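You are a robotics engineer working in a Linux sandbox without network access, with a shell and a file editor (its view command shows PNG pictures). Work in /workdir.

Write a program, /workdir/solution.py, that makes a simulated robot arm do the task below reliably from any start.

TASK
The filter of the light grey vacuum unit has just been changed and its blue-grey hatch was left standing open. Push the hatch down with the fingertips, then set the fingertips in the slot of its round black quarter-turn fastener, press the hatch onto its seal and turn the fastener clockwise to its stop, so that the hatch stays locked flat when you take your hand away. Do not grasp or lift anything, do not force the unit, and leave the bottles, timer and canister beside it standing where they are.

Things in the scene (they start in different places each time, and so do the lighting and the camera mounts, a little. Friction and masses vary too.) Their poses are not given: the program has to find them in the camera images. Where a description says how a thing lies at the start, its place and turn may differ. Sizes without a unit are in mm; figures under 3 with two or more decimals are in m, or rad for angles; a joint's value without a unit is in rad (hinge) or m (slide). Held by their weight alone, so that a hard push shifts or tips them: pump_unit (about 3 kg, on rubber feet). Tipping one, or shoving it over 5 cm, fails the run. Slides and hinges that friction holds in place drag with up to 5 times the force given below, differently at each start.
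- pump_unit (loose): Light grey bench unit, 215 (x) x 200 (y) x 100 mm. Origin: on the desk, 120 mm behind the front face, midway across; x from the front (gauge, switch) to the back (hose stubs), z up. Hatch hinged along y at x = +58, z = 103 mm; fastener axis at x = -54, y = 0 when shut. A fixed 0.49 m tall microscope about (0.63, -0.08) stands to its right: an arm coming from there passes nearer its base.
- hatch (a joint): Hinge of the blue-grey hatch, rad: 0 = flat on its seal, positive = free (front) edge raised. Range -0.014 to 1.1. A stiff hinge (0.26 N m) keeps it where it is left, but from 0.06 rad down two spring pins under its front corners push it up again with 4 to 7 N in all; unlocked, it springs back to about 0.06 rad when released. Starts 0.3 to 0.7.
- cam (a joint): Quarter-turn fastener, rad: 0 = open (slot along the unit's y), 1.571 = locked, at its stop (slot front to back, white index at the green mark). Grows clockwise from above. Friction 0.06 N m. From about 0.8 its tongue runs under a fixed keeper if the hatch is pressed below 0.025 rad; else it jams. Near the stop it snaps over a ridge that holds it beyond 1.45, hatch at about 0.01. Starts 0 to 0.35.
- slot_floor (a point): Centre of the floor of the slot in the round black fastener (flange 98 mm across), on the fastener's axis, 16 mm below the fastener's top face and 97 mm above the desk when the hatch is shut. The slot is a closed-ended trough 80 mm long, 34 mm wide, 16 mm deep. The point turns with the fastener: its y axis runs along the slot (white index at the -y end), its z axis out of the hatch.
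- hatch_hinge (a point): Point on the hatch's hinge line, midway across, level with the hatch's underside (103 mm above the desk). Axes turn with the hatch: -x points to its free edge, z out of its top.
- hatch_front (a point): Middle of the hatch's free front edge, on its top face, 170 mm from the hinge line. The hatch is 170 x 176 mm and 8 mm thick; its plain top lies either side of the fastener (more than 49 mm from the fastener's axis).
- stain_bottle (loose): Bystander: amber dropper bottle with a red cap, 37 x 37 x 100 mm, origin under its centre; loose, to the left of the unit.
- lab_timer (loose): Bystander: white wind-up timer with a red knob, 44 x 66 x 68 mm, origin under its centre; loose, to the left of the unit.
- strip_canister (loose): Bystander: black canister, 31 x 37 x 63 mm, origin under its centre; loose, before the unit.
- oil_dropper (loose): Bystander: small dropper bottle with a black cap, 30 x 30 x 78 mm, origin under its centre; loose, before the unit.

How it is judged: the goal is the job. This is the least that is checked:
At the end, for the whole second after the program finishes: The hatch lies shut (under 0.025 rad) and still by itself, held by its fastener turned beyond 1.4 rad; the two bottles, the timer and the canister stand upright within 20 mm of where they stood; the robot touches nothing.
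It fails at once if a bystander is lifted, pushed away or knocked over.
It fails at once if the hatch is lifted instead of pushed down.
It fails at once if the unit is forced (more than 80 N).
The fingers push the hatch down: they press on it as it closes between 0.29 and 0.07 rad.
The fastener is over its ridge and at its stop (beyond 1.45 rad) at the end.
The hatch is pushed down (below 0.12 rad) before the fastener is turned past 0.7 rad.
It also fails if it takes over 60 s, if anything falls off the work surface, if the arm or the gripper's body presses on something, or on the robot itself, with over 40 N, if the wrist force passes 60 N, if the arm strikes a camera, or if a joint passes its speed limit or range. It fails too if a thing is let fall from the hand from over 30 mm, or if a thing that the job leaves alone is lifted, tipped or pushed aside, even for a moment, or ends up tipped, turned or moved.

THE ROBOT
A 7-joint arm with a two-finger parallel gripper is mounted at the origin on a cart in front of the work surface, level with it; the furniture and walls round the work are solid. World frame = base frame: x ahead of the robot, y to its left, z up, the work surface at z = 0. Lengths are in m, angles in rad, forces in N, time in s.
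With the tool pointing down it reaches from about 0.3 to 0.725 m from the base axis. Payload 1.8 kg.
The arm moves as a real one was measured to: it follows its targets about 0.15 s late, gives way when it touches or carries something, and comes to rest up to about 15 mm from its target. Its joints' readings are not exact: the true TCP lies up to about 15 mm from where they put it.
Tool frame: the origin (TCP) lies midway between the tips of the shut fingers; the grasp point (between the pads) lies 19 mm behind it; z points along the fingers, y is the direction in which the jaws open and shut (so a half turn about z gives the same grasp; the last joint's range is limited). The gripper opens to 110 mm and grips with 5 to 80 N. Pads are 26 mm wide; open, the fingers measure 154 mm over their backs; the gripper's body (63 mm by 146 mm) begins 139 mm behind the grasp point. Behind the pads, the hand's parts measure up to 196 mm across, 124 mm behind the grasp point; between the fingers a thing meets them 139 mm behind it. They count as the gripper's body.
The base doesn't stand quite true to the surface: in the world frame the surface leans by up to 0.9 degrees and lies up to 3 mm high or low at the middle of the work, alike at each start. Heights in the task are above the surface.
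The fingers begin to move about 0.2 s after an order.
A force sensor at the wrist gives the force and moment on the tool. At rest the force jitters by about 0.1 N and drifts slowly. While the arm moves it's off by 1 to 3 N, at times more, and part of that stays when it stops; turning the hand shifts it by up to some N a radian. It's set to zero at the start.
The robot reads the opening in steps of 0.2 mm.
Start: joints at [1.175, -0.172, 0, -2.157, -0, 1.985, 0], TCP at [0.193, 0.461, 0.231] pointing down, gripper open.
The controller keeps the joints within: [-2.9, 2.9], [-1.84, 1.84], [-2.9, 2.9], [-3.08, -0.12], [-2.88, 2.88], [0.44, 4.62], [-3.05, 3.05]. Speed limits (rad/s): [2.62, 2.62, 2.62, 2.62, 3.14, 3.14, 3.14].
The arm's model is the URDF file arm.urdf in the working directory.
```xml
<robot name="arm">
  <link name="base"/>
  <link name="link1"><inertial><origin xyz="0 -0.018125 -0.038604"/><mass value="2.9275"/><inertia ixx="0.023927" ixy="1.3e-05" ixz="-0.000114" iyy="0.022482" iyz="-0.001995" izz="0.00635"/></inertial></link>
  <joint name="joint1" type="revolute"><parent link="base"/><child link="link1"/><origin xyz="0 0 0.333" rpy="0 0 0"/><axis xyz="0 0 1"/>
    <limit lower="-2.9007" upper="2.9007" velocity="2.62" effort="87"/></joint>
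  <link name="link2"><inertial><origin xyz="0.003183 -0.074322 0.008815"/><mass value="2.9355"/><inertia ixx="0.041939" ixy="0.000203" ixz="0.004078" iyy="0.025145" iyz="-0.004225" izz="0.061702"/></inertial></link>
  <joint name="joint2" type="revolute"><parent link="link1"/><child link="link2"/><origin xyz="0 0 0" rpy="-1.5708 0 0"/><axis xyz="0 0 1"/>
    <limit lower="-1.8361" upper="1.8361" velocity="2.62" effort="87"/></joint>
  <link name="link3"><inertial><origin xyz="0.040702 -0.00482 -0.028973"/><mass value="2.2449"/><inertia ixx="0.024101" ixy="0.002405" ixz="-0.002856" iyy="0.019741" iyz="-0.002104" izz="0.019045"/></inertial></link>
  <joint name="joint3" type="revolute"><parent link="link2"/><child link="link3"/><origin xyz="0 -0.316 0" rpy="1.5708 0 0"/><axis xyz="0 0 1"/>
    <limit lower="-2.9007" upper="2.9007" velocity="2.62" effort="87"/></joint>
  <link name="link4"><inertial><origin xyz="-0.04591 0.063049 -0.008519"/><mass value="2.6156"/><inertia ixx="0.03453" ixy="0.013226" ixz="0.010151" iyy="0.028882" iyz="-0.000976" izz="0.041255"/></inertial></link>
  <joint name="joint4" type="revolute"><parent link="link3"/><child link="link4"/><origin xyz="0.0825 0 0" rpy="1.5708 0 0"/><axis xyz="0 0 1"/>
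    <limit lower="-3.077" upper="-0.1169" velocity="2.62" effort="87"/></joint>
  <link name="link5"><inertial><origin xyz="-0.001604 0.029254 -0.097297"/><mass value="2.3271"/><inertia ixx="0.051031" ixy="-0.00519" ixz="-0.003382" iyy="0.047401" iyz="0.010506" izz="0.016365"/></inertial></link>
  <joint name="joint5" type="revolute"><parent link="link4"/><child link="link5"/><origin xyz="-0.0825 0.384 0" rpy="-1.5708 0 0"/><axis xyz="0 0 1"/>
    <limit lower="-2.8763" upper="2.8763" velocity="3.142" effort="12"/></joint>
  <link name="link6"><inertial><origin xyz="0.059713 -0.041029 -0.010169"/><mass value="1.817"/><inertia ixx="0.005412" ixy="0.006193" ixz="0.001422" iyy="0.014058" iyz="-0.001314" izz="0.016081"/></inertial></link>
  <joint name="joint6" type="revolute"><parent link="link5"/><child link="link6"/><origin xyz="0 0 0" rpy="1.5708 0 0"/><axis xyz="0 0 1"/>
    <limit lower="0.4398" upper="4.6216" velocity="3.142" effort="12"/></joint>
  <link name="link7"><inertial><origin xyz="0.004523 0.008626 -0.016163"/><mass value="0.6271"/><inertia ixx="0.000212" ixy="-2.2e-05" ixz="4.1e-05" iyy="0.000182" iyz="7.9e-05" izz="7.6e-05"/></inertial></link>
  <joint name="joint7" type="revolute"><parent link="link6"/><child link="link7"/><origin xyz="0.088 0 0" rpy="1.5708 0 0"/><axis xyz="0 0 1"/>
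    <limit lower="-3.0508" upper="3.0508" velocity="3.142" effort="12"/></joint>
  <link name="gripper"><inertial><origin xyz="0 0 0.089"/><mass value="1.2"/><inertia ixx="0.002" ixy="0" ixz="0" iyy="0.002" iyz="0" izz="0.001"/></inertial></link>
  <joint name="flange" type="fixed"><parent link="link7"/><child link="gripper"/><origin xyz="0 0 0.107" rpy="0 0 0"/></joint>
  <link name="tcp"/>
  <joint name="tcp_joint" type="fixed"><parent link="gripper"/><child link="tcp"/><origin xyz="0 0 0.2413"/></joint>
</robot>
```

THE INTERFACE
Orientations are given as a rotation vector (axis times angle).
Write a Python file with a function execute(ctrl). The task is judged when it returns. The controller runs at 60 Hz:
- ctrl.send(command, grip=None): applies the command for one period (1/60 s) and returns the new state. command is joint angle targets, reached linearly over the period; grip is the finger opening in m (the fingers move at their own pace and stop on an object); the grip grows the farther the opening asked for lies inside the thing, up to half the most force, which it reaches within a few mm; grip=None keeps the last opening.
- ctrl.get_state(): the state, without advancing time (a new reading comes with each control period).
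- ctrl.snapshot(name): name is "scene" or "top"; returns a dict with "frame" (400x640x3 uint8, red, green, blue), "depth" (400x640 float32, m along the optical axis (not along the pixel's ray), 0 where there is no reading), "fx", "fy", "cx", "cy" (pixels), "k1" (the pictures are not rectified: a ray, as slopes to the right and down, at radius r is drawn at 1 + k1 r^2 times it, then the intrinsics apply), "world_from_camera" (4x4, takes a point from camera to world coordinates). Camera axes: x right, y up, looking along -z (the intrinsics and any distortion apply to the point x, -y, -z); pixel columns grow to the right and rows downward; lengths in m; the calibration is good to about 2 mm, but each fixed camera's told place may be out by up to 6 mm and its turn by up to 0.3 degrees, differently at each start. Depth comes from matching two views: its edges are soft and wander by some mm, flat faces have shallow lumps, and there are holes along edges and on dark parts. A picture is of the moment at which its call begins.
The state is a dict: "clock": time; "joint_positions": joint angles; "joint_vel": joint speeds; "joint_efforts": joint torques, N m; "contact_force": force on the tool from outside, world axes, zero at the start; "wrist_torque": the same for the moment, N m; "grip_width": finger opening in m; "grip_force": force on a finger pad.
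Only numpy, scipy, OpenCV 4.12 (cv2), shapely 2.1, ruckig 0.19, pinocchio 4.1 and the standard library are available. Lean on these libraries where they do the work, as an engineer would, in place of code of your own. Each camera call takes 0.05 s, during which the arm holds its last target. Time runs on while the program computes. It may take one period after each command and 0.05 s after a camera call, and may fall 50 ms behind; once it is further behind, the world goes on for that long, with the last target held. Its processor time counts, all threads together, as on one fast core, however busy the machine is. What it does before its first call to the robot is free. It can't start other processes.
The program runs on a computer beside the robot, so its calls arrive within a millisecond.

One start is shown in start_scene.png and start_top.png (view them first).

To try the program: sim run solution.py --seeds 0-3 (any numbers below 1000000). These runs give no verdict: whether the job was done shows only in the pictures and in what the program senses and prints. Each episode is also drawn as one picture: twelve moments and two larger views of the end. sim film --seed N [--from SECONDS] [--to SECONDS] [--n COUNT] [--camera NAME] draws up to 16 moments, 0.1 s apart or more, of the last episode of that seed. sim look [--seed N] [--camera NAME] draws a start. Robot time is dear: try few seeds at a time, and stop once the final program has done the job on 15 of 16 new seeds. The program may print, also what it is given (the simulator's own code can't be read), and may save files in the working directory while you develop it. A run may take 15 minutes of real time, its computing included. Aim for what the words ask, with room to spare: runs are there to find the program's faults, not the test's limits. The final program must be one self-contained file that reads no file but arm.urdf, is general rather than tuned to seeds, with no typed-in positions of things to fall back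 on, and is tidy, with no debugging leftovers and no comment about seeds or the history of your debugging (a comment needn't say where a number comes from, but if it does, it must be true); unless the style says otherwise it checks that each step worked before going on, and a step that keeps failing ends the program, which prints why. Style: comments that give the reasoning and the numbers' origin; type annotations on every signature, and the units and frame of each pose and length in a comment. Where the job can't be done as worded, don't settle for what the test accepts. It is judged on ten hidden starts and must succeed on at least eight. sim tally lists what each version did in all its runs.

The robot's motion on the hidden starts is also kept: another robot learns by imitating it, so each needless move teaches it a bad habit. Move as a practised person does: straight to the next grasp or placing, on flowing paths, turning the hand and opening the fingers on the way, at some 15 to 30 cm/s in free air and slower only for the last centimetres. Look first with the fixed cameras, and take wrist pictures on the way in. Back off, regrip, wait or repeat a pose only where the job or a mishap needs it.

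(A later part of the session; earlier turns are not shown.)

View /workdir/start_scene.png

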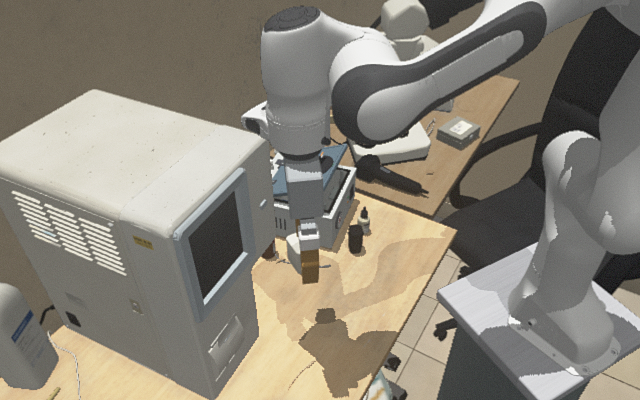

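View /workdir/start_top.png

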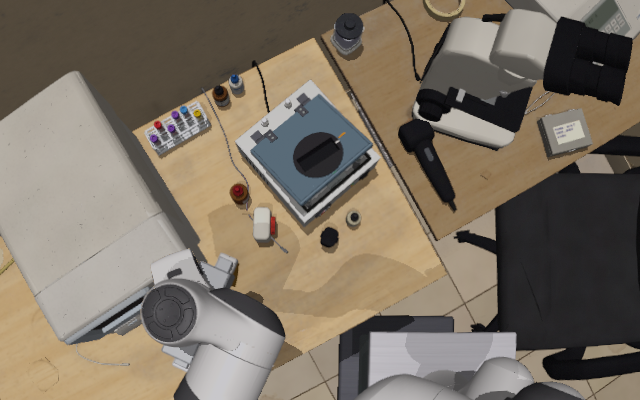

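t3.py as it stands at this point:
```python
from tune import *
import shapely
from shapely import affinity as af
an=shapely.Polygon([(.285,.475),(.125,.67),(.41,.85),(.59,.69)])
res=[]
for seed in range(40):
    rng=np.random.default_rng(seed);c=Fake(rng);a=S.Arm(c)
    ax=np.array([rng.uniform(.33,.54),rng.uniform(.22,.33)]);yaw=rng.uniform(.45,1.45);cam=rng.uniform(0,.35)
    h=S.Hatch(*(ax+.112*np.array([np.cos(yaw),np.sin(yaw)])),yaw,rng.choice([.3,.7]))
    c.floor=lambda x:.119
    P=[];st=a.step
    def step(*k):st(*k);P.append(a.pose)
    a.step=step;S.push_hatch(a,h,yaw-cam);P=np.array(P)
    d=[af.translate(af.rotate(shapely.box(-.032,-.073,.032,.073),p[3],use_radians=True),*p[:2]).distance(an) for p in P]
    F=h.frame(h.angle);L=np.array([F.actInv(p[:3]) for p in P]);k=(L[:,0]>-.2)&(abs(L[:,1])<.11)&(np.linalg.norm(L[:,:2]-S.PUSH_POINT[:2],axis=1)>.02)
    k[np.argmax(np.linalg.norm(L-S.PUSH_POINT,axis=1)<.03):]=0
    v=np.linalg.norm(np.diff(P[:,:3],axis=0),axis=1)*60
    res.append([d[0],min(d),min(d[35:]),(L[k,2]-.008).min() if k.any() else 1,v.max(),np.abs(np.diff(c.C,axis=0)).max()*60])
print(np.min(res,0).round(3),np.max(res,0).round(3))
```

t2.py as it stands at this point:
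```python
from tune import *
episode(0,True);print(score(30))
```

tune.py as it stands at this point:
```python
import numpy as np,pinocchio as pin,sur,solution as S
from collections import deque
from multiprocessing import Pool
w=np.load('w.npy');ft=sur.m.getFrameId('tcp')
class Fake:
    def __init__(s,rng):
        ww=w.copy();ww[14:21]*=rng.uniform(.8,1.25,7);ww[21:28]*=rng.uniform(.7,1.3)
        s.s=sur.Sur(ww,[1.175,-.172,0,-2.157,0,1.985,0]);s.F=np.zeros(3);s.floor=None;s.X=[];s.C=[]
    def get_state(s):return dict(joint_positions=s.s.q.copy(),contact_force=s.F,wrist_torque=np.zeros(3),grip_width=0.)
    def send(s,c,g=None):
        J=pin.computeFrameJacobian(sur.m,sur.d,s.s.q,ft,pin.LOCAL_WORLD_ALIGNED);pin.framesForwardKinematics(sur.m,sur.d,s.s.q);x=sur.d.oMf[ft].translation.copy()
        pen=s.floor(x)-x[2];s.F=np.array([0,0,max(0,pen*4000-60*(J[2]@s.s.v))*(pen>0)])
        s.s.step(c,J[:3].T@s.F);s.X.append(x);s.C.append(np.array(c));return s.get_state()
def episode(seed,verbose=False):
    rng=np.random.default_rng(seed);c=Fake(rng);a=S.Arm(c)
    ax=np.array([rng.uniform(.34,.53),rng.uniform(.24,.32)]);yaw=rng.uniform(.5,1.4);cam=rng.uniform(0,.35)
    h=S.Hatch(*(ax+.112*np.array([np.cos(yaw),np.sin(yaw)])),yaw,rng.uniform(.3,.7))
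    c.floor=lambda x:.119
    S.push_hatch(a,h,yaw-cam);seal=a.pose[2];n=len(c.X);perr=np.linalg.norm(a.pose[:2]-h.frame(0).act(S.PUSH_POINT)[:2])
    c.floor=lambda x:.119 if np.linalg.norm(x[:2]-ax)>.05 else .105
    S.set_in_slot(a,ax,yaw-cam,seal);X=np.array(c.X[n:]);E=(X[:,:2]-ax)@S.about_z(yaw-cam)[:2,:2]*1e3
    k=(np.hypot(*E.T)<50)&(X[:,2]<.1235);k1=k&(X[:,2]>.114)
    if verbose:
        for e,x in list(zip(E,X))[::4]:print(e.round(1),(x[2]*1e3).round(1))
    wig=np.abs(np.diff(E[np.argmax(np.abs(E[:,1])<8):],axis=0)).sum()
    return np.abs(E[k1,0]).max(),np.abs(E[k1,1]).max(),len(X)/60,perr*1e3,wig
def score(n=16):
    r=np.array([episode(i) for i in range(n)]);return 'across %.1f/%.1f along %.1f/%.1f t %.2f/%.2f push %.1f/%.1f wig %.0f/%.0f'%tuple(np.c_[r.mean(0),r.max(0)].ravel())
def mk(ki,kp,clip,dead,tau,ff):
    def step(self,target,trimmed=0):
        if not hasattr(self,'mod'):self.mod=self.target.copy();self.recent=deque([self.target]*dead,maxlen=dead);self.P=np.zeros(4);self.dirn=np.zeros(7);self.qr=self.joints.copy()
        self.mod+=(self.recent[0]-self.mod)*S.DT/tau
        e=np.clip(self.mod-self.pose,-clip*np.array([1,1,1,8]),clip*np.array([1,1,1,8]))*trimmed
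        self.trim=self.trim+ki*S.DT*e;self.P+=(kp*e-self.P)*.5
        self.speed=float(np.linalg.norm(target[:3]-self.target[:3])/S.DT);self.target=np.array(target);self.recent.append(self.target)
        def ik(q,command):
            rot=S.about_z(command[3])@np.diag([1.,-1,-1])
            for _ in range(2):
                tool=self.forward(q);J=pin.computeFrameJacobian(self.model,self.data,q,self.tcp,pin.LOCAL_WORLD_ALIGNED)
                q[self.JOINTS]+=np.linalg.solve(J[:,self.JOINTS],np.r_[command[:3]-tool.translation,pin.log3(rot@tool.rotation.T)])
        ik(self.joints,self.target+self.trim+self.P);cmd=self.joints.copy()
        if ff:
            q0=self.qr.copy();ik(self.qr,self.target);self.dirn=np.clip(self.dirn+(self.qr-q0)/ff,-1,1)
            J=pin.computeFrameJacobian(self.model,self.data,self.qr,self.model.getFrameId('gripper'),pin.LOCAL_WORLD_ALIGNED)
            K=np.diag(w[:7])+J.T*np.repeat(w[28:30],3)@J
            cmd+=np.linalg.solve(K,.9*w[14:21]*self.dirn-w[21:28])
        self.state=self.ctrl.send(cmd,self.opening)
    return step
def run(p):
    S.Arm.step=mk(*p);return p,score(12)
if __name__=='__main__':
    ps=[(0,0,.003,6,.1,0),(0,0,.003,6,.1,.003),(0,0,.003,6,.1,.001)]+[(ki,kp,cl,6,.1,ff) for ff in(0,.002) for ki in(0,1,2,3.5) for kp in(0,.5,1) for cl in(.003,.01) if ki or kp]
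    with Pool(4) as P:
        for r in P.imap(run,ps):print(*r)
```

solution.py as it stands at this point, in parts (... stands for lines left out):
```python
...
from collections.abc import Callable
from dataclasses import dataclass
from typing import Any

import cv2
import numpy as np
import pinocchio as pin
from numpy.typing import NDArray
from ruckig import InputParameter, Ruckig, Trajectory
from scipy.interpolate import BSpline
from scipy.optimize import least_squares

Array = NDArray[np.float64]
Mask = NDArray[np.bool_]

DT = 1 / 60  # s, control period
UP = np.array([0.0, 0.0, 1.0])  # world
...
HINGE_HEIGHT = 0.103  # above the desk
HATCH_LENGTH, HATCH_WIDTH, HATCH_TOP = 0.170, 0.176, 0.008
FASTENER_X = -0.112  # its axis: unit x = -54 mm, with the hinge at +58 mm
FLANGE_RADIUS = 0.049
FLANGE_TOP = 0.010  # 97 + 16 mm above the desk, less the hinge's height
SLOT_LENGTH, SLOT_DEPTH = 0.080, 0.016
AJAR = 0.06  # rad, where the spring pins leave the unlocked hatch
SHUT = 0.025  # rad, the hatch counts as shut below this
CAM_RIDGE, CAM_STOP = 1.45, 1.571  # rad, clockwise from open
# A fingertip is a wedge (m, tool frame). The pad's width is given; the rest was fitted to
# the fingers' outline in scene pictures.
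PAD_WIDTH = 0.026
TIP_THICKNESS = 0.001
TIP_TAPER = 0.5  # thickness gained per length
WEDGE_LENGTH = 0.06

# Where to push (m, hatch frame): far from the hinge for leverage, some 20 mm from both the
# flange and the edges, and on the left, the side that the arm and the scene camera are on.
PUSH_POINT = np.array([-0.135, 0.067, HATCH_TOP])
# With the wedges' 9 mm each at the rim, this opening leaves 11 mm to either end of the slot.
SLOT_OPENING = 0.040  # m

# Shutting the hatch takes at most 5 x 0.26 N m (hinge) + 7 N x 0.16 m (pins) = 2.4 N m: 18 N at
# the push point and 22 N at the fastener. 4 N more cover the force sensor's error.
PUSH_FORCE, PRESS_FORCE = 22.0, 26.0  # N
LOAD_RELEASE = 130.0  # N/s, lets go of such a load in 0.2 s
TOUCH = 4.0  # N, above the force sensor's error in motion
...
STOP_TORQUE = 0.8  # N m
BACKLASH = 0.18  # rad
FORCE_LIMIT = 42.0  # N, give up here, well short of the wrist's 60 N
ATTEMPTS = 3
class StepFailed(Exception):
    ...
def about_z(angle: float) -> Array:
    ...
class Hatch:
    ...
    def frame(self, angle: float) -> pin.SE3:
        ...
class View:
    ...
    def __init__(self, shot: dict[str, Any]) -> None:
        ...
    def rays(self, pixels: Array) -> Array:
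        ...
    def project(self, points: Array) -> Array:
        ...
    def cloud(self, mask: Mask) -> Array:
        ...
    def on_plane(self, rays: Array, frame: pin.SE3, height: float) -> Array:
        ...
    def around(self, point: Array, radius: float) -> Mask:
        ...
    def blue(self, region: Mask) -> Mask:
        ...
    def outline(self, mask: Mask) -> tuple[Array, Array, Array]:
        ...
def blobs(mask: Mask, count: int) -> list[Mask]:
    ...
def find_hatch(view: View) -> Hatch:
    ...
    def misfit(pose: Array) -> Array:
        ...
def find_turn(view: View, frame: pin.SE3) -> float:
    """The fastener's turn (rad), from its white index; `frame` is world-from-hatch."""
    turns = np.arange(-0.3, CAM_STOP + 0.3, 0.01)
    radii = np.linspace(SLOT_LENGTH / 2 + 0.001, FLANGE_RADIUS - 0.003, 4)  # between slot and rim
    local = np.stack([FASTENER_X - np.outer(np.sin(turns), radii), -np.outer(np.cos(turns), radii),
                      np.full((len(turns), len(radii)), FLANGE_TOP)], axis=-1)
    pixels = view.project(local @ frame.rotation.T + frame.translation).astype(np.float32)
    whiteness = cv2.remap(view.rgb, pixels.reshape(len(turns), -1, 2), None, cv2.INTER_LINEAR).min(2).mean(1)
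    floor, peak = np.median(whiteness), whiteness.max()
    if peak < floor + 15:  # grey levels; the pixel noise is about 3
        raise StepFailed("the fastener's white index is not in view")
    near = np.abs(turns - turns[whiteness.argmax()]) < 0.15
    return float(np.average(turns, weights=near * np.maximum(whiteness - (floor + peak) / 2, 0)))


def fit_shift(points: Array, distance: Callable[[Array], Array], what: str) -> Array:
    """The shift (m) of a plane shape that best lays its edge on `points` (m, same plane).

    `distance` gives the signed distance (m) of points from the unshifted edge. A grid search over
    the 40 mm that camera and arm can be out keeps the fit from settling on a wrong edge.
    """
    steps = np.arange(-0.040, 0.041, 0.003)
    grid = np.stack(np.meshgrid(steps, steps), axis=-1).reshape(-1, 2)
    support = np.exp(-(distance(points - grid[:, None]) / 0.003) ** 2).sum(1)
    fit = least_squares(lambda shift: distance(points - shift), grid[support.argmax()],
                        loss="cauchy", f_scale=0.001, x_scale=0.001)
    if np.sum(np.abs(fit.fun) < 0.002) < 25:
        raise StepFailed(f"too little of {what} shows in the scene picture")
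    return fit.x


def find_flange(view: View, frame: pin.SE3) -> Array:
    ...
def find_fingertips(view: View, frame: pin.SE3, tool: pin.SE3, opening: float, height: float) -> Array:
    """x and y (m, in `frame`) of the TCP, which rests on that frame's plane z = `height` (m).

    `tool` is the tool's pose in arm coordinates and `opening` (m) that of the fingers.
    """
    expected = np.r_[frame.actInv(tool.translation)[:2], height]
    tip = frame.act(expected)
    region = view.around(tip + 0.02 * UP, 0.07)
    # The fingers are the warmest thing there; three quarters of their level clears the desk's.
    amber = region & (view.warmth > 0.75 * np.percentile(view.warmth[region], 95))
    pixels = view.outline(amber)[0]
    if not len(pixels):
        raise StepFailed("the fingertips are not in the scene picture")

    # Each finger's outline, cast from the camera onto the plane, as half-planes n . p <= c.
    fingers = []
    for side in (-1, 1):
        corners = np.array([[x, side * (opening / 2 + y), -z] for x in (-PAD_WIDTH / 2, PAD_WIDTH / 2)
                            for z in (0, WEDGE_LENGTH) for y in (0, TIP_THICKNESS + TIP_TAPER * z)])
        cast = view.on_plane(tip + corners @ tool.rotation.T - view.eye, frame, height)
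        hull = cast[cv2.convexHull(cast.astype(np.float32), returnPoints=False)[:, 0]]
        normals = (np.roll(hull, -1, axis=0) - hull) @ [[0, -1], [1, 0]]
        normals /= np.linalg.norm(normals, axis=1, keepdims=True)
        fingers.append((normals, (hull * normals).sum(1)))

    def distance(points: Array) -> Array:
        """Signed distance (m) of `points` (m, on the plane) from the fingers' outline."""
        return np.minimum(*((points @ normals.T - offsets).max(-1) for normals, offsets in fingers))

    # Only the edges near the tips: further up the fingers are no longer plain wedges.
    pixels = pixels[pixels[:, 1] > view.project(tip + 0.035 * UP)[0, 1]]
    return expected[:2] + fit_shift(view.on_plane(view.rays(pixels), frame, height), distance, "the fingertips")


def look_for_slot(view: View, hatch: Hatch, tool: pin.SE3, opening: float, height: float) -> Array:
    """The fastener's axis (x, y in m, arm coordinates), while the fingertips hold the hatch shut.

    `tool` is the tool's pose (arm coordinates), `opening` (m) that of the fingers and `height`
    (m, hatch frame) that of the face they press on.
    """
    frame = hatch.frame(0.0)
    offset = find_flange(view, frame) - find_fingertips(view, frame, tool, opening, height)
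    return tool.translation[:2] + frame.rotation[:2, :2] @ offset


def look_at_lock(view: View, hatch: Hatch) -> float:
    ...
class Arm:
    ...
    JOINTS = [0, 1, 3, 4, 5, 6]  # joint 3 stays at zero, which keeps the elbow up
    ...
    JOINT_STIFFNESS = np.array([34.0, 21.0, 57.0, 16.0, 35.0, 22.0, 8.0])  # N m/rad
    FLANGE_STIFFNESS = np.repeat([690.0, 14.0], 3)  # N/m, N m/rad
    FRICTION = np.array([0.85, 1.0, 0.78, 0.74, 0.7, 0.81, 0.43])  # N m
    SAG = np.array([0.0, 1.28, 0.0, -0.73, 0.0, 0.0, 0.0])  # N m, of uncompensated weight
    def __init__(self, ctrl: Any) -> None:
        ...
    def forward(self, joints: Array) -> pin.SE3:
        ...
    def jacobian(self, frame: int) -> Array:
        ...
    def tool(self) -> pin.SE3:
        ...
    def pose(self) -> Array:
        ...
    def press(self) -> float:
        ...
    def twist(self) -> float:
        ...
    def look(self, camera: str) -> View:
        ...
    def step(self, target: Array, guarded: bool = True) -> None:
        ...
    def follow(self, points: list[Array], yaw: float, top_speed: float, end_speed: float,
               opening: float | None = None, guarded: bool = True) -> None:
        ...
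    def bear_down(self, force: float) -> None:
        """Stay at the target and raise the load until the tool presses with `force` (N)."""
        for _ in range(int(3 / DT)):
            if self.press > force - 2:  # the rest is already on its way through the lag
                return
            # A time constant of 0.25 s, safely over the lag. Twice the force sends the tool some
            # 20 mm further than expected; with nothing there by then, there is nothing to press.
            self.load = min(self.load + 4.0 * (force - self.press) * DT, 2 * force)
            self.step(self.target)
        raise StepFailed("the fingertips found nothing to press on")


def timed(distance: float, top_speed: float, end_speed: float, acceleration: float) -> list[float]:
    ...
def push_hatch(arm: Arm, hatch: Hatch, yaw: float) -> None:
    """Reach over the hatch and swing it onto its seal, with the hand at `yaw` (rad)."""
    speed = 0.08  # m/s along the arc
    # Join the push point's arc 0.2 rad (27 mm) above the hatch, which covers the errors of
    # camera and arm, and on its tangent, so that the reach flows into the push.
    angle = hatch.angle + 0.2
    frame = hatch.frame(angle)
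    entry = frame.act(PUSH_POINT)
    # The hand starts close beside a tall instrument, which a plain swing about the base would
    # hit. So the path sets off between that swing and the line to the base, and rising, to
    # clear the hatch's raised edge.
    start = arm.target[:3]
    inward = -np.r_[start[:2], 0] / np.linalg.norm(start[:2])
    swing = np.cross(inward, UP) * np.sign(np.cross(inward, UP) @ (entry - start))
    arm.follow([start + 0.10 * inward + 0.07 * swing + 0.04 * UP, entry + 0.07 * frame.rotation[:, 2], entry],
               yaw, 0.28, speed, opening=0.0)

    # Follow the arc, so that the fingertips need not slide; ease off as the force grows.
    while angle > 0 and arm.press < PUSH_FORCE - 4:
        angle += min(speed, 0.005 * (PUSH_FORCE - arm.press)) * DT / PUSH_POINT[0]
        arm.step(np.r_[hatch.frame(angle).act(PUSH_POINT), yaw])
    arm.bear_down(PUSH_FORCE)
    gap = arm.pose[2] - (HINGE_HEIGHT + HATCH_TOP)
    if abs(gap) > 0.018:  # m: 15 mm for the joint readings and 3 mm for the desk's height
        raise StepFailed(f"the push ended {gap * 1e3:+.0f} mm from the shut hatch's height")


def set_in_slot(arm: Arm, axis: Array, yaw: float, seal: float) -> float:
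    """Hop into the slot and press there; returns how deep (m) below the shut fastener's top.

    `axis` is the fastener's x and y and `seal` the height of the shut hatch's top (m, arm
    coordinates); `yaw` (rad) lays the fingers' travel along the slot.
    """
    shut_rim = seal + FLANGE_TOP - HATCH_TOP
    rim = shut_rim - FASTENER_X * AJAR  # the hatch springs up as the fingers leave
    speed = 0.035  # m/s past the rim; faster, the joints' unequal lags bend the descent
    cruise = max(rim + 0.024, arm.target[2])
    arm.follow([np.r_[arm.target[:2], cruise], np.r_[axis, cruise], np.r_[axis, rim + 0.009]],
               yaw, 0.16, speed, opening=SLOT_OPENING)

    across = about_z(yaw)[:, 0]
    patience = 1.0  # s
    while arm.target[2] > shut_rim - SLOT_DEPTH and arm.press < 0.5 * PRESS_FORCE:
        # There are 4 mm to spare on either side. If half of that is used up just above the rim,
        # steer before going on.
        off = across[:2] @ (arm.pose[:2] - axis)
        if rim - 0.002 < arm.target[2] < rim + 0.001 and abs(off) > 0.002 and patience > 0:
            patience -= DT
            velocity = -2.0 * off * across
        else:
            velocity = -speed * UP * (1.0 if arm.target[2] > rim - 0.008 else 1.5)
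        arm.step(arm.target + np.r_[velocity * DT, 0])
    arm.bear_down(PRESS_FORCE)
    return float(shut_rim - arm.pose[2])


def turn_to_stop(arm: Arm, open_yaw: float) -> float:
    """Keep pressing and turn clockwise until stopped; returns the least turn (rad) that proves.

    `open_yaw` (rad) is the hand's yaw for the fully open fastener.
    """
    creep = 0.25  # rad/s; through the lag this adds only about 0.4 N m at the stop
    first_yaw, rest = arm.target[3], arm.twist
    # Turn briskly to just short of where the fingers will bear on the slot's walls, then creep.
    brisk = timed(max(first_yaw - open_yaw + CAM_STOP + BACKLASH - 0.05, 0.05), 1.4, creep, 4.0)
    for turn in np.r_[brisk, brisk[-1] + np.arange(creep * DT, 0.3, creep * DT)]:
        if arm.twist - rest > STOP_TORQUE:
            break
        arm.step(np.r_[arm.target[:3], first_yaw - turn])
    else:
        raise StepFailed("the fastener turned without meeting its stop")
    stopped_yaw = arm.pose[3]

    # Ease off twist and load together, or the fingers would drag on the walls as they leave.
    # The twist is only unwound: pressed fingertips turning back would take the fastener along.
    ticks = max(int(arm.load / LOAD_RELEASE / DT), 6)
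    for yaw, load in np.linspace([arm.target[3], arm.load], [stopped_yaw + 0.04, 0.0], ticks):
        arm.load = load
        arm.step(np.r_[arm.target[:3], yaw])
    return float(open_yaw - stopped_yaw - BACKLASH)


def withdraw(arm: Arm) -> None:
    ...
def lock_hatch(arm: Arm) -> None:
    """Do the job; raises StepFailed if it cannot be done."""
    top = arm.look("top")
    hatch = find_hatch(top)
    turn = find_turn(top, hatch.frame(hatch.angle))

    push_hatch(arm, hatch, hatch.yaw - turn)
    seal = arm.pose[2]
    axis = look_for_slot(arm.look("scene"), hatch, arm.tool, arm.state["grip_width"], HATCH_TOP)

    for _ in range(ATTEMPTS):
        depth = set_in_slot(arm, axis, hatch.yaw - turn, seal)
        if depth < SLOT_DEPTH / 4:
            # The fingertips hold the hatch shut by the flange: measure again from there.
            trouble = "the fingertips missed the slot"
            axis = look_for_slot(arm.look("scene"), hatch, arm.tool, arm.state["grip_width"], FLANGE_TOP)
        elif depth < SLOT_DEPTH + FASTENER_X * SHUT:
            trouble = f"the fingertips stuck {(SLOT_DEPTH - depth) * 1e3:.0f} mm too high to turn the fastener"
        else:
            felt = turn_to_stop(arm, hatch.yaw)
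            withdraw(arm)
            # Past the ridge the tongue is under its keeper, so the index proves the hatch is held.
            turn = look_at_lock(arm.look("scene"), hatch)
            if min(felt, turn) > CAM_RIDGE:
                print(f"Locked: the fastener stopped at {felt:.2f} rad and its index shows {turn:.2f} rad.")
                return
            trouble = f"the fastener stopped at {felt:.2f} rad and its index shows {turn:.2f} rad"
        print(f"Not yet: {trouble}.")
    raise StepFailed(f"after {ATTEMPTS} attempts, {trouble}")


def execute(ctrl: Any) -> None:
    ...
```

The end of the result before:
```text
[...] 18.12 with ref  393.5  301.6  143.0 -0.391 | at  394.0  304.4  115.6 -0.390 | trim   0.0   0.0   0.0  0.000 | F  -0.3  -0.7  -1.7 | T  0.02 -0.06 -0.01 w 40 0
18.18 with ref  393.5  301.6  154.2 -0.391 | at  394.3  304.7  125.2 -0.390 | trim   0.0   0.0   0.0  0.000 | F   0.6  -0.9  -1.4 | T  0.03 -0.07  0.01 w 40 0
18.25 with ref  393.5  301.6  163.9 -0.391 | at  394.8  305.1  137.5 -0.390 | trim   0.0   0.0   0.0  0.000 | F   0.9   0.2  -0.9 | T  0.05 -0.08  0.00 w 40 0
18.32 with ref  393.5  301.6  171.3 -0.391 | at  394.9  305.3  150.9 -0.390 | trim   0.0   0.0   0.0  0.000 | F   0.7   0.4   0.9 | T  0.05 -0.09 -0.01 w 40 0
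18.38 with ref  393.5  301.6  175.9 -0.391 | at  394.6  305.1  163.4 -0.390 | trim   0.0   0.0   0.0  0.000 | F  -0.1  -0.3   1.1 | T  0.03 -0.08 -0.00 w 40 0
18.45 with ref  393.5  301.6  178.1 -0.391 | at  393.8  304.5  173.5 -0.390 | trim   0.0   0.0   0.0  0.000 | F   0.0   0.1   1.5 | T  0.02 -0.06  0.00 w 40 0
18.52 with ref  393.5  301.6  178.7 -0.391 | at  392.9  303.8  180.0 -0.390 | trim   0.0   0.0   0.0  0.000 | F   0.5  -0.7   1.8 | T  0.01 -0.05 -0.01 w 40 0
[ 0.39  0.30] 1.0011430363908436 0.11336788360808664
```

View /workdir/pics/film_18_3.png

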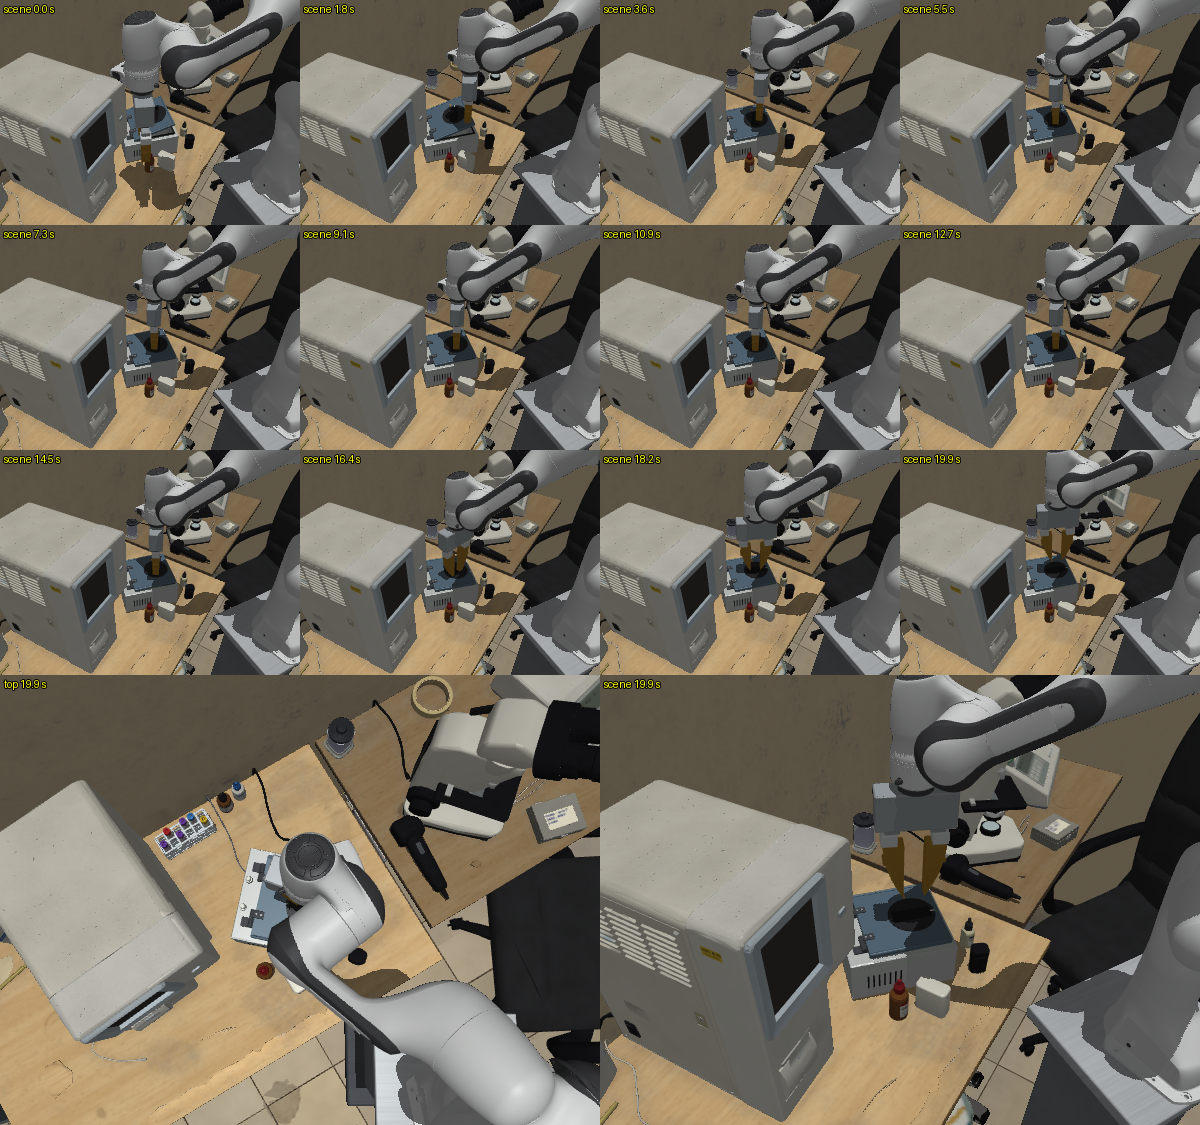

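```bash
cd /workdir; python - <<'E'
s=open('solution.py').read()
def rep(a,b):
    global s
    assert s.count(a)==1,a
    s=s.replace(a,b)
rep('''    floor, peak = np.median(whiteness), whiteness.max()
    if peak < floor + 15:  # grey levels; the pixel noise is about 3
        raise StepFailed("the fastener's white index is not in view")
    near = np.abs(turns - turns[whiteness.argmax()]) < 0.15
    return float(np.average(turns, weights=near * np.maximum(whiteness - (floor + peak) / 2, 0)))
''','''    # The index is a narrow peak; a running median over 0.5 rad takes out shadows and glare.
    whiteness -= median_filter(whiteness, 51)
    if whiteness.max() < 12:  # grey levels; the pixel noise is about 3
        raise StepFailed("the fastener's white index is not in view")
    near = np.abs(turns - turns[whiteness.argmax()]) < 0.15
    return float(np.average(turns, weights=near * np.maximum(whiteness - whiteness.max() / 2, 0)))
''')
rep('np.arange(-0.3, CAM_STOP + 0.3, 0.01)','np.arange(-0.4, CAM_STOP + 0.4, 0.01)')
rep('from scipy.optimize','from scipy.ndimage import median_filter\nfrom scipy.optimize')
rep('''        """Stay at the target and raise the load until the tool presses with `force` (N)."""
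        for _ in range(int(3 / DT)):
            if self.press > force - 2:  # the rest is already on its way through the lag
                return
''','''        """Stay at the target and raise the load until the tool rests, pressing with `force` (N)."""
        for _ in range(int(3 / DT)):
            sinking = abs(self.jacobian(self.tcp)[2] @ self.state["joint_vel"])  # m/s
            if self.press > force - 2 and sinking < 0.004:  # the last 2 N are still in the lag
                return
''')
rep('start + 0.10 * inward + 0.07 * swing + 0.04 * UP','start + 0.11 * inward + 0.05 * swing + 0.04 * UP')
rep('''    cruise = max(rim + 0.024, arm.target[2])
    arm.follow([np.r_[arm.target[:2], cruise], np.r_[axis, cruise], np.r_[axis, rim + 0.009]],
               yaw, 0.16, speed, opening=SLOT_OPENING)
''','''    # Measured by touching the slot's walls: the picture puts the axis about 1 mm too near the
    # robot's base, and the descent falls about as much short again.
    aim = axis + 0.002 * axis / np.linalg.norm(axis)
    cruise = rim + 0.020
    lift = [np.r_[arm.target[:2], z] for z in (rim + 0.008, cruise) if z > arm.target[2]]
    arm.follow([*lift, np.r_[aim, cruise], np.r_[aim, rim + 0.009]], yaw, 0.16, speed, opening=SLOT_OPENING)
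''')
rep('''There are 4 mm to spare on either side. If half of that is used up just above the rim,
        # steer before going on.''','''There are 4 mm to spare on either side. If most of that is used up just above the rim
        # (the tips trail the target by some 5 mm), steer before going on.''')
rep('abs(off) > 0.002 and','abs(off) > 0.0025 and')
rep('''    # Turn briskly to just short of where the fingers will bear on the slot's walls, then creep.
''','''    # Turn the target briskly to where the fingers will bear on the slot's walls, then creep;
    # the hand trails it far enough to arrive at the creeping speed.
''')
rep('CAM_STOP + BACKLASH - 0.05, 0.05)','CAM_STOP + BACKLASH, 0.05)')
open('solution.py','w').write(s)
E
python t3.py; python t2.py | tail -1
cat > t4.py <<'E'
import pickle,sys,numpy as np,cv2,solution as S
class C:
    def get_state(s):return {'joint_positions':np.array([1.175,-.172,0,-2.157,0,1.985,0])}
a=S.Arm(C());tiles=[]
mf=S.median_filter;info=[]
def spy(w,n):
    m=mf(w,n);d=w-m;k=d.argmax();info.append('%.0f/%.0f'%(d.max(),d[abs(np.arange(len(d))-k)>18].max()));return m
S.median_filter=spy
ls=S.least_squares
def spy2(*k,**kw):
    r=ls(*k,**kw);info.append('%d/%d'%((abs(r.fun)<(.002 if len(r.x)==2 else .003)).sum(),len(r.fun)));return r
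S.least_squares=spy2
for k in sys.argv[1:]:
    R=pickle.load(open(f'data/r_{k}.pkl','rb'));sh=R['shots'];info.clear()
    v=S.View(sh[0][1]);h=S.find_hatch(v);t0=S.find_turn(v,h.frame(h.angle))
    v1=S.View(sh[1][1]);st=sh[1][2];T=a.forward(st['joint_positions']);ax=S.look_for_slot(v1,h,T,st['grip_width'],S.HATCH_TOP)
    v2=S.View(sh[-1][1]);t1=S.look_at_lock(v2,h);inf=' '.join(info[1:])
    f=h.frame(0);f1=S.find_flange(v1,f);f2=S.find_flange(v2,f);tip=S.find_fingertips(v1,f,T,st['grip_width'],S.HATCH_TOP)
    ray=f.act(np.r_[f1,.009])-v1.eye;dh=(f.rotation[:2,:2]@(f2-f1))@ray[:2]/(ray[:2]@ray[:2])*-ray[2]
    print(k,'%.2f -> %.3f'%(t0,t1),inf,'| tip on hatch',((tip-f1+[S.FASTENER_X,0])*1e3).round(0),'rise %.1f'%(dh*1e3))
    c=v2.project(f.act(np.r_[f2,.01]))[0].astype(int)-[48,44]
    tiles.append(np.vstack([cv2.resize(s[1]['frame'][c[1]:c[1]+80,c[0]:c[0]+96,::-1],None,fx=2.5,fy=2.5,interpolation=cv2.INTER_CUBIC) for s in(sh[1],sh[-1])]))
while len(tiles)%8 and len(tiles)>8:tiles.append(tiles[0]*0)
cv2.imwrite('a.png',np.vstack([np.hstack(tiles[i:i+8]) for i in range(0,len(tiles),8)]))
E
python t4.py de38e6 e125a9 2dc78b 39d32b fc9c43 0765c2
```

View /workdir/a.png

```text
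de38e6 0.02 -> 1.558 629/708 125/1 50/91 53/55 115/154 50/4 | tip on hatch [-133.   71.] rise 3.6
e125a9 0.08 -> 1.574 568/634 103/4 79/98 49/51 137/151 132/3 | tip on hatch [-124.   81.] rise 2.2
2dc78b 0.16 -> 1.561 594/680 130/4 48/90 57/60 113/151 139/3 | tip on hatch [-135.   68.] rise 3.4
39d32b 0.36 -> 1.565 550/660 120/0 115/134 42/43 132/150 74/4 | tip on hatch [-147.   76.] rise 3.2
fc9c43 0.33 -> 1.567 599/682 113/0 65/111 54/56 119/143 72/5 | tip on hatch [-142.   77.] rise 0.5
0765c2 0.09 -> 1.555 576/658 112/5 83/109 38/41 127/155 146/3 | tip on hatch [-143.   75.] rise 2.9
Traceback (most recent call last):
  File "/workdir/t3.py", line 13, in <module>
    a.step=step;S.push_hatch(a,h,yaw-cam);P=np.array(P)
                ~~~~~~~~~~~~^^^^^^^^^^^^^
  File "/workdir/solution.py", line 472, in push_hatch
    arm.bear_down(PUSH_FORCE)
    ~~~~~~~~~~~~~^^^^^^^^^^^^
  File "/workdir/solution.py", line 428, in bear_down
    sinking = abs(self.jacobian(self.tcp)[2] @ self.state["joint_vel"])  # m/s
                                               ~~~~~~~~~~^^^^^^^^^^^^^
KeyError: 'joint_vel'
Traceback (most recent call last):
  File "/workdir/t2.py", line 2, in <module>
    episode(0,True);print(score(30))
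    ~~~~~~~^^^^^^^^
  File "/workdir/tune.py", line 19, in episode
    S.push_hatch(a,h,yaw-cam);seal=a.pose[2];n=len(c.X);perr=np.linalg.norm(a.pose[:2]-h.frame(0).act(S.PUSH_POINT)[:2])
    ~~~~~~~~~~~~^^^^^^^^^^^^^
  File "/workdir/solution.py", line 472, in push_hatch
    arm.bear_down(PUSH_FORCE)
    ~~~~~~~~~~~~~^^^^^^^^^^^^
  File "/workdir/solution.py", line 428, in bear_down
    sinking = abs(self.jacobian(self.tcp)[2] @ self.state["joint_vel"])  # m/s
                                               ~~~~~~~~~~^^^^^^^^^^^^^
KeyError: 'joint_vel'
```

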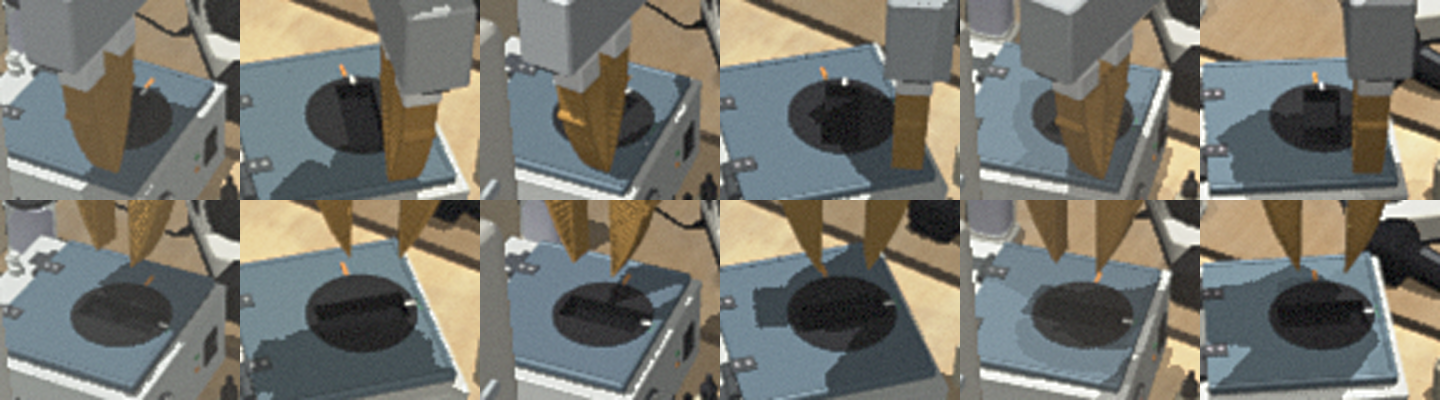

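```bash
cd /workdir; python - <<'E'
s=open('solution.py').read()
def rep(a,b):
    global s
    assert s.count(a)==1,a
    s=s.replace(a,b)
rep('''# Where to push (m, hatch frame): far from the hinge for leverage, some 20 mm from both the
# flange and the edges, and on the left, the side that the arm and the scene camera are on.
PUSH_POINT = np.array([-0.135, 0.067, HATCH_TOP])''','''# Where to push (m, hatch frame): far from the hinge for leverage, and on the left, where the
# scene camera sees the fingertips. It is nearer the flange (y = 43 mm here) than the edge
# (88 mm), since touching the flange does no harm and slipping off the edge does.
PUSH_POINT = np.array([-0.135, 0.061, HATCH_TOP])''')
rep('< 0.002) < 25:','< 0.002) < 20:  # edge points; a usual picture gives 40 or more')
open('solution.py','w').write(s)
E
sed -i 's/joint_positions=s.s.q.copy(),/joint_positions=s.s.q.copy(),joint_vel=s.s.v.copy(),/' tune.py
python t3.py; python t2.py | tail -1; rm PROBE
cat > fault.py <<'E'
import sys;sys.path.insert(0,'/workdir')
import numpy as np,solution as S,dev
def execute(ctrl):
    f=S.look_for_slot;n=[0,0]
    def g(v,h,T,*k):
        r=f(v,h,T,*k);n[0]+=1;print(' true estimate',r.round(4))
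        return r+(T.rotation[:2,0]*.009 if n[0]==1 else 0)
    S.look_for_slot=g
    t=S.turn_to_stop
    def u(a,y):
        n[1]+=1
        if n[1]>1:return t(a,y)
        y0=a.target[3]
        for x in S.timed(y0-y+1.25,1.4,0,4):a.step(np.r_[a.target[:3],y0-x])
        for _ in range(15):a.step(a.target)
        return 1.25
    S.turn_to_stop=u
    dev.execute(ctrl)
E
sim run fault.py --seeds 6-7
```

```text
[0.018 0.015 0.015 0.022 0.3   0.622] [0.018 0.018 0.047 0.082 0.316 1.479]
across 1.3/2.7 along 1.4/2.6 t 2.28/2.43 push 1.2/2.7 wig 26/31
seed 6: ran (16.18 s)
  peaks (forces smoothed over 0.04 s; joint_speed as a share of its limit): {'wrist_N': 33.18, 'joint_speed': 0.44}
  printed:
    [0.602 0.318 0.573 0.583]
    find_turn t=0.05 0.0152
     true estimate [0.5176 0.2618]
    look_for_slot t=3.67 [0.5252 0.2666]
     in slot: depth 2.8 off [ 1.2 -1.4]
    set_in_slot t=5.82 0.0028
     true estimate [0.5229 0.258 ]
    look_for_slot t=5.87 [0.5229 0.258 ]
    Not yet: the fingertips missed the slot.
     in slot: depth 15.7 off [ 0.1 -1.3]
    set_in_slot t=7.88 0.0157
    turn_to_stop t=9.53 1.25
    find_turn t=10.50 1.2486
    look_at_lock t=10.50 1.2486
    Not yet: the fastener stopped at 1.25 rad and its index shows 1.25 rad.
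     in slot: depth 15.6 off [-0.5 -0.6]
    set_in_slot t=12.47 0.0156
    turn_to_stop t=13.92 1.6124
    find_turn t=14.88 1.5765
    look_at_lock t=14.88 1.5765
    Locked: the fastener stopped at 1.61 rad and its index shows 1.58 rad.
    593742
seed 7: ran (15.52 s)
  peaks (forces smoothed over 0.04 s; joint_speed as a share of its limit): {'wrist_N': 34.3, 'joint_speed': 0.44}
  printed:
    [0.418 0.394 0.972 0.448]
    find_turn t=0.05 0.0424
     true estimate [0.3635 0.3065]
    look_for_slot t=2.85 [0.3689 0.3137]
     in slot: depth 2.8 off [ 1. -1.]
    set_in_slot t=4.98 0.0028
     true estimate [0.3681 0.3038]
    look_for_slot t=5.03 [0.3681 0.3038]
    Not yet: the fingertips missed the slot.
     in slot: depth 15.8 off [-0.3 -1. ]
    set_in_slot t=7.12 0.0158
    turn_to_stop t=8.75 1.25
    find_turn t=9.72 1.1842
    look_at_lock t=9.72 1.1842
    Not yet: the fastener stopped at 1.25 rad and its index shows 1.18 rad.
     in slot: depth 15.6 off [-0.2  0.1]
    set_in_slot t=11.73 0.0156
    turn_to_stop t=13.25 1.6137
    find_turn t=14.22 1.6021
    look_at_lock t=14.22 1.6021
    Locked: the fastener stopped at 1.61 rad and its index shows 1.60 rad.
    1476f3
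seed 6 drawn, picture: /workdir/pics/film_20_6.png
seed 7 drawn, picture: /workdir/pics/film_20_7.png
2 run
```

```bash
cd /workdir; python - <<'E'
s=open('solution.py').read()
def rep(a,b):
    global s
    assert s.count(a)==1,a
    s=s.replace(a,b)
rep("arm.state[\"grip_width\"], FLANGE_TOP)","arm.state[\"grip_width\"], FLANGE_TOP - depth)")
rep("depth < SLOT_DEPTH / 4","depth < SLOT_DEPTH / 2")
rep("(m, hatch frame) that of the face they press on.","(m, hatch frame) that of their tips.")
rep("which rests on that frame's plane","which lies in that frame's plane")
open('solution.py','w').write(s)
E
cat > t5.py <<'E'
import pickle,solution as S,numpy as np
class C:
    def get_state(s):return {'joint_positions':np.array([1.175,-.172,0,-2.157,0,1.985,0])}
a=S.Arm(C())
for k in('593742','1476f3'):
    sh=pickle.load(open(f'data/r_{k}.pkl','rb'))['shots'];h=S.find_hatch(S.View(sh[0][1]))
    for i,z in((1,.008),(2,.0072)):
        st=sh[i][2];print(S.look_for_slot(S.View(sh[i][1]),h,a.forward(st['joint_positions']),st['grip_width'],z).round(4))
E
python t5.py; sim run dev.py --seeds 10-15 | grep -v -e drawn -e printed
```

```text
[0.5176 0.2618]
[0.52   0.2597]
[0.3635 0.3065]
[0.3657 0.3053]
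seed 10: ran (9.8 s)
  peaks (forces smoothed over 0.04 s; joint_speed as a share of its limit): {'wrist_N': 31.0, 'joint_speed': 0.44}
    [0.551 0.338 0.757 0.444]
    find_turn t=0.05 0.2906
    look_for_slot t=3.20 [0.4822 0.2622]
     in slot: depth 15.7 off [ 0.2 -1. ]
    set_in_slot t=5.47 0.0157
    turn_to_stop t=7.53 1.5962
    find_turn t=8.50 1.581
    look_at_lock t=8.50 1.581
    Locked: the fastener stopped at 1.60 rad and its index shows 1.58 rad.
    162809
seed 11: ran (10.07 s)
  peaks (forces smoothed over 0.04 s; joint_speed as a share of its limit): {'wrist_N': 28.09, 'joint_speed': 0.44}
    [0.458 0.357 0.628 0.73 ]
    find_turn t=0.05 0.0494
    look_for_slot t=3.37 [0.3849 0.2967]
     in slot: depth 15.9 off [ 0.5 -1.4]
    set_in_slot t=5.53 0.0159
    turn_to_stop t=7.80 1.6053
    find_turn t=8.77 1.5493
    look_at_lock t=8.77 1.5493
    Locked: the fastener stopped at 1.61 rad and its index shows 1.55 rad.
    d5a6c7
seed 12: ran (4.98 s)
  peaks (forces smoothed over 0.04 s; joint_speed as a share of its limit): {'wrist_N': 21.95, 'joint_speed': 0.25}
    [0.604 0.343 0.489 0.6  ]
    find_turn t=0.05 0.3165
    Traceback (most recent call last):
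      File "/workdir/dev.py", line 46, in execute
        try:S.execute(ctrl)
            ~~~~~~~~~^^^^^^
      File "/workdir/solution.py", line 578, in execute
        lock_hatch(arm)
        ~~~~~~~~~~^^^^^
      File "/workdir/solution.py", line 551, in lock_hatch
        axis = look_for_slot(arm.look("scene"), hatch, arm.tool, arm.state["grip_width"], HATCH_TOP)
      File "/workdir/dev.py", line 17, in g
        tag[0]=n;r=f(*k,**kw)
                   ~^^^^^^^^^
      File "/workdir/solution.py", line 306, in look_for_slot
        offset = find_flange(view, frame) - find_fingertips(view, frame, tool, opening, height)
                                            ~~~~~~~~~~~~~~~^^^^^^^^^^^^^^^^^^^^^^^^^^^^^^^^^^^^
      File "/workdir/solution.py", line 296, in find_fingertips
        return expected[:2] + fit_shift(view.on_plane(view.rays(pixels), frame, height), distance, "the fingertips")
                                                      ~~~~~~~~~^^^^^^^^
      File "/workdir/solution.py", line 119, in rays
        slopes = cv2.undistortPoints(pixels.astype(float).reshape(-1, 1, 2), self.matrix, self.distortion)
    cv2.error: OpenCV(4.12.0) /io/opencv/modules/calib3d/src/undistort.dispatch.cpp:347: error: (-215:Assertion failed) CV_IS_MAT(_src) && CV_IS_MAT(_dst) && (_src->rows == 1 || _src->cols == 1) && (_dst->rows == 1 || _dst->cols == 1) && _src->cols + _src->rows - 1 == _dst->rows + _dst->cols - 1 && (CV_MAT_TYPE(_src->type) == CV_32FC2 || CV_MAT_TYPE(_src->type) == CV_64FC2) && (CV_MAT_TYPE(_dst->type) == CV_32FC2 || CV_MAT_TYPE(_dst->type) == CV_64FC2) in function 'cvUndistortPointsInternal'
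    
    2dd353
seed 13: ran (9.65 s)
  peaks (forces smoothed over 0.04 s; joint_speed as a share of its limit): {'wrist_N': 31.16, 'joint_speed': 0.44}
    [0.474 0.409 1.14  0.453]
    find_turn t=0.05 0.2678
    look_for_slot t=3.00 [0.4345 0.3098]
     in slot: depth 15.7 off [-0.1 -0.8]
    set_in_slot t=5.27 0.0157
    turn_to_stop t=7.38 1.6054
    find_turn t=8.35 1.5797
    look_at_lock t=8.35 1.5797
    Locked: the fastener stopped at 1.61 rad and its index shows 1.58 rad.
    e639f9
seed 14: ran (10.03 s)
  peaks (forces smoothed over 0.04 s; joint_speed as a share of its limit): {'wrist_N': 31.47, 'joint_speed': 0.44}
    [0.536 0.353 1.16  0.528]
    find_turn t=0.05 0.3066
    look_for_slot t=3.40 [0.5034 0.2466]
     in slot: depth 15.7 off [-0.3 -0.9]
    set_in_slot t=5.68 0.0157
    turn_to_stop t=7.77 1.6072
    find_turn t=8.73 1.5992
    look_at_lock t=8.73 1.5992
    Locked: the fastener stopped at 1.61 rad and its index shows 1.60 rad.
    5ef051
seed 15: ran (9.8 s)
  peaks (forces smoothed over 0.04 s; joint_speed as a share of its limit): {'wrist_N': 29.87, 'joint_speed': 0.44}
    [0.489 0.322 0.526 0.487]
    find_turn t=0.05 0.3113
    look_for_slot t=3.15 [0.4044 0.2678]
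     in slot: depth 15.8 off [ 0.6 -1.4]
    set_in_slot t=5.50 0.0158
    turn_to_stop t=7.53 1.5919
    find_turn t=8.50 1.5869
    look_at_lock t=8.50 1.5869
    Locked: the fastener stopped at 1.59 rad and its index shows 1.59 rad.
    407de3
6 run
```

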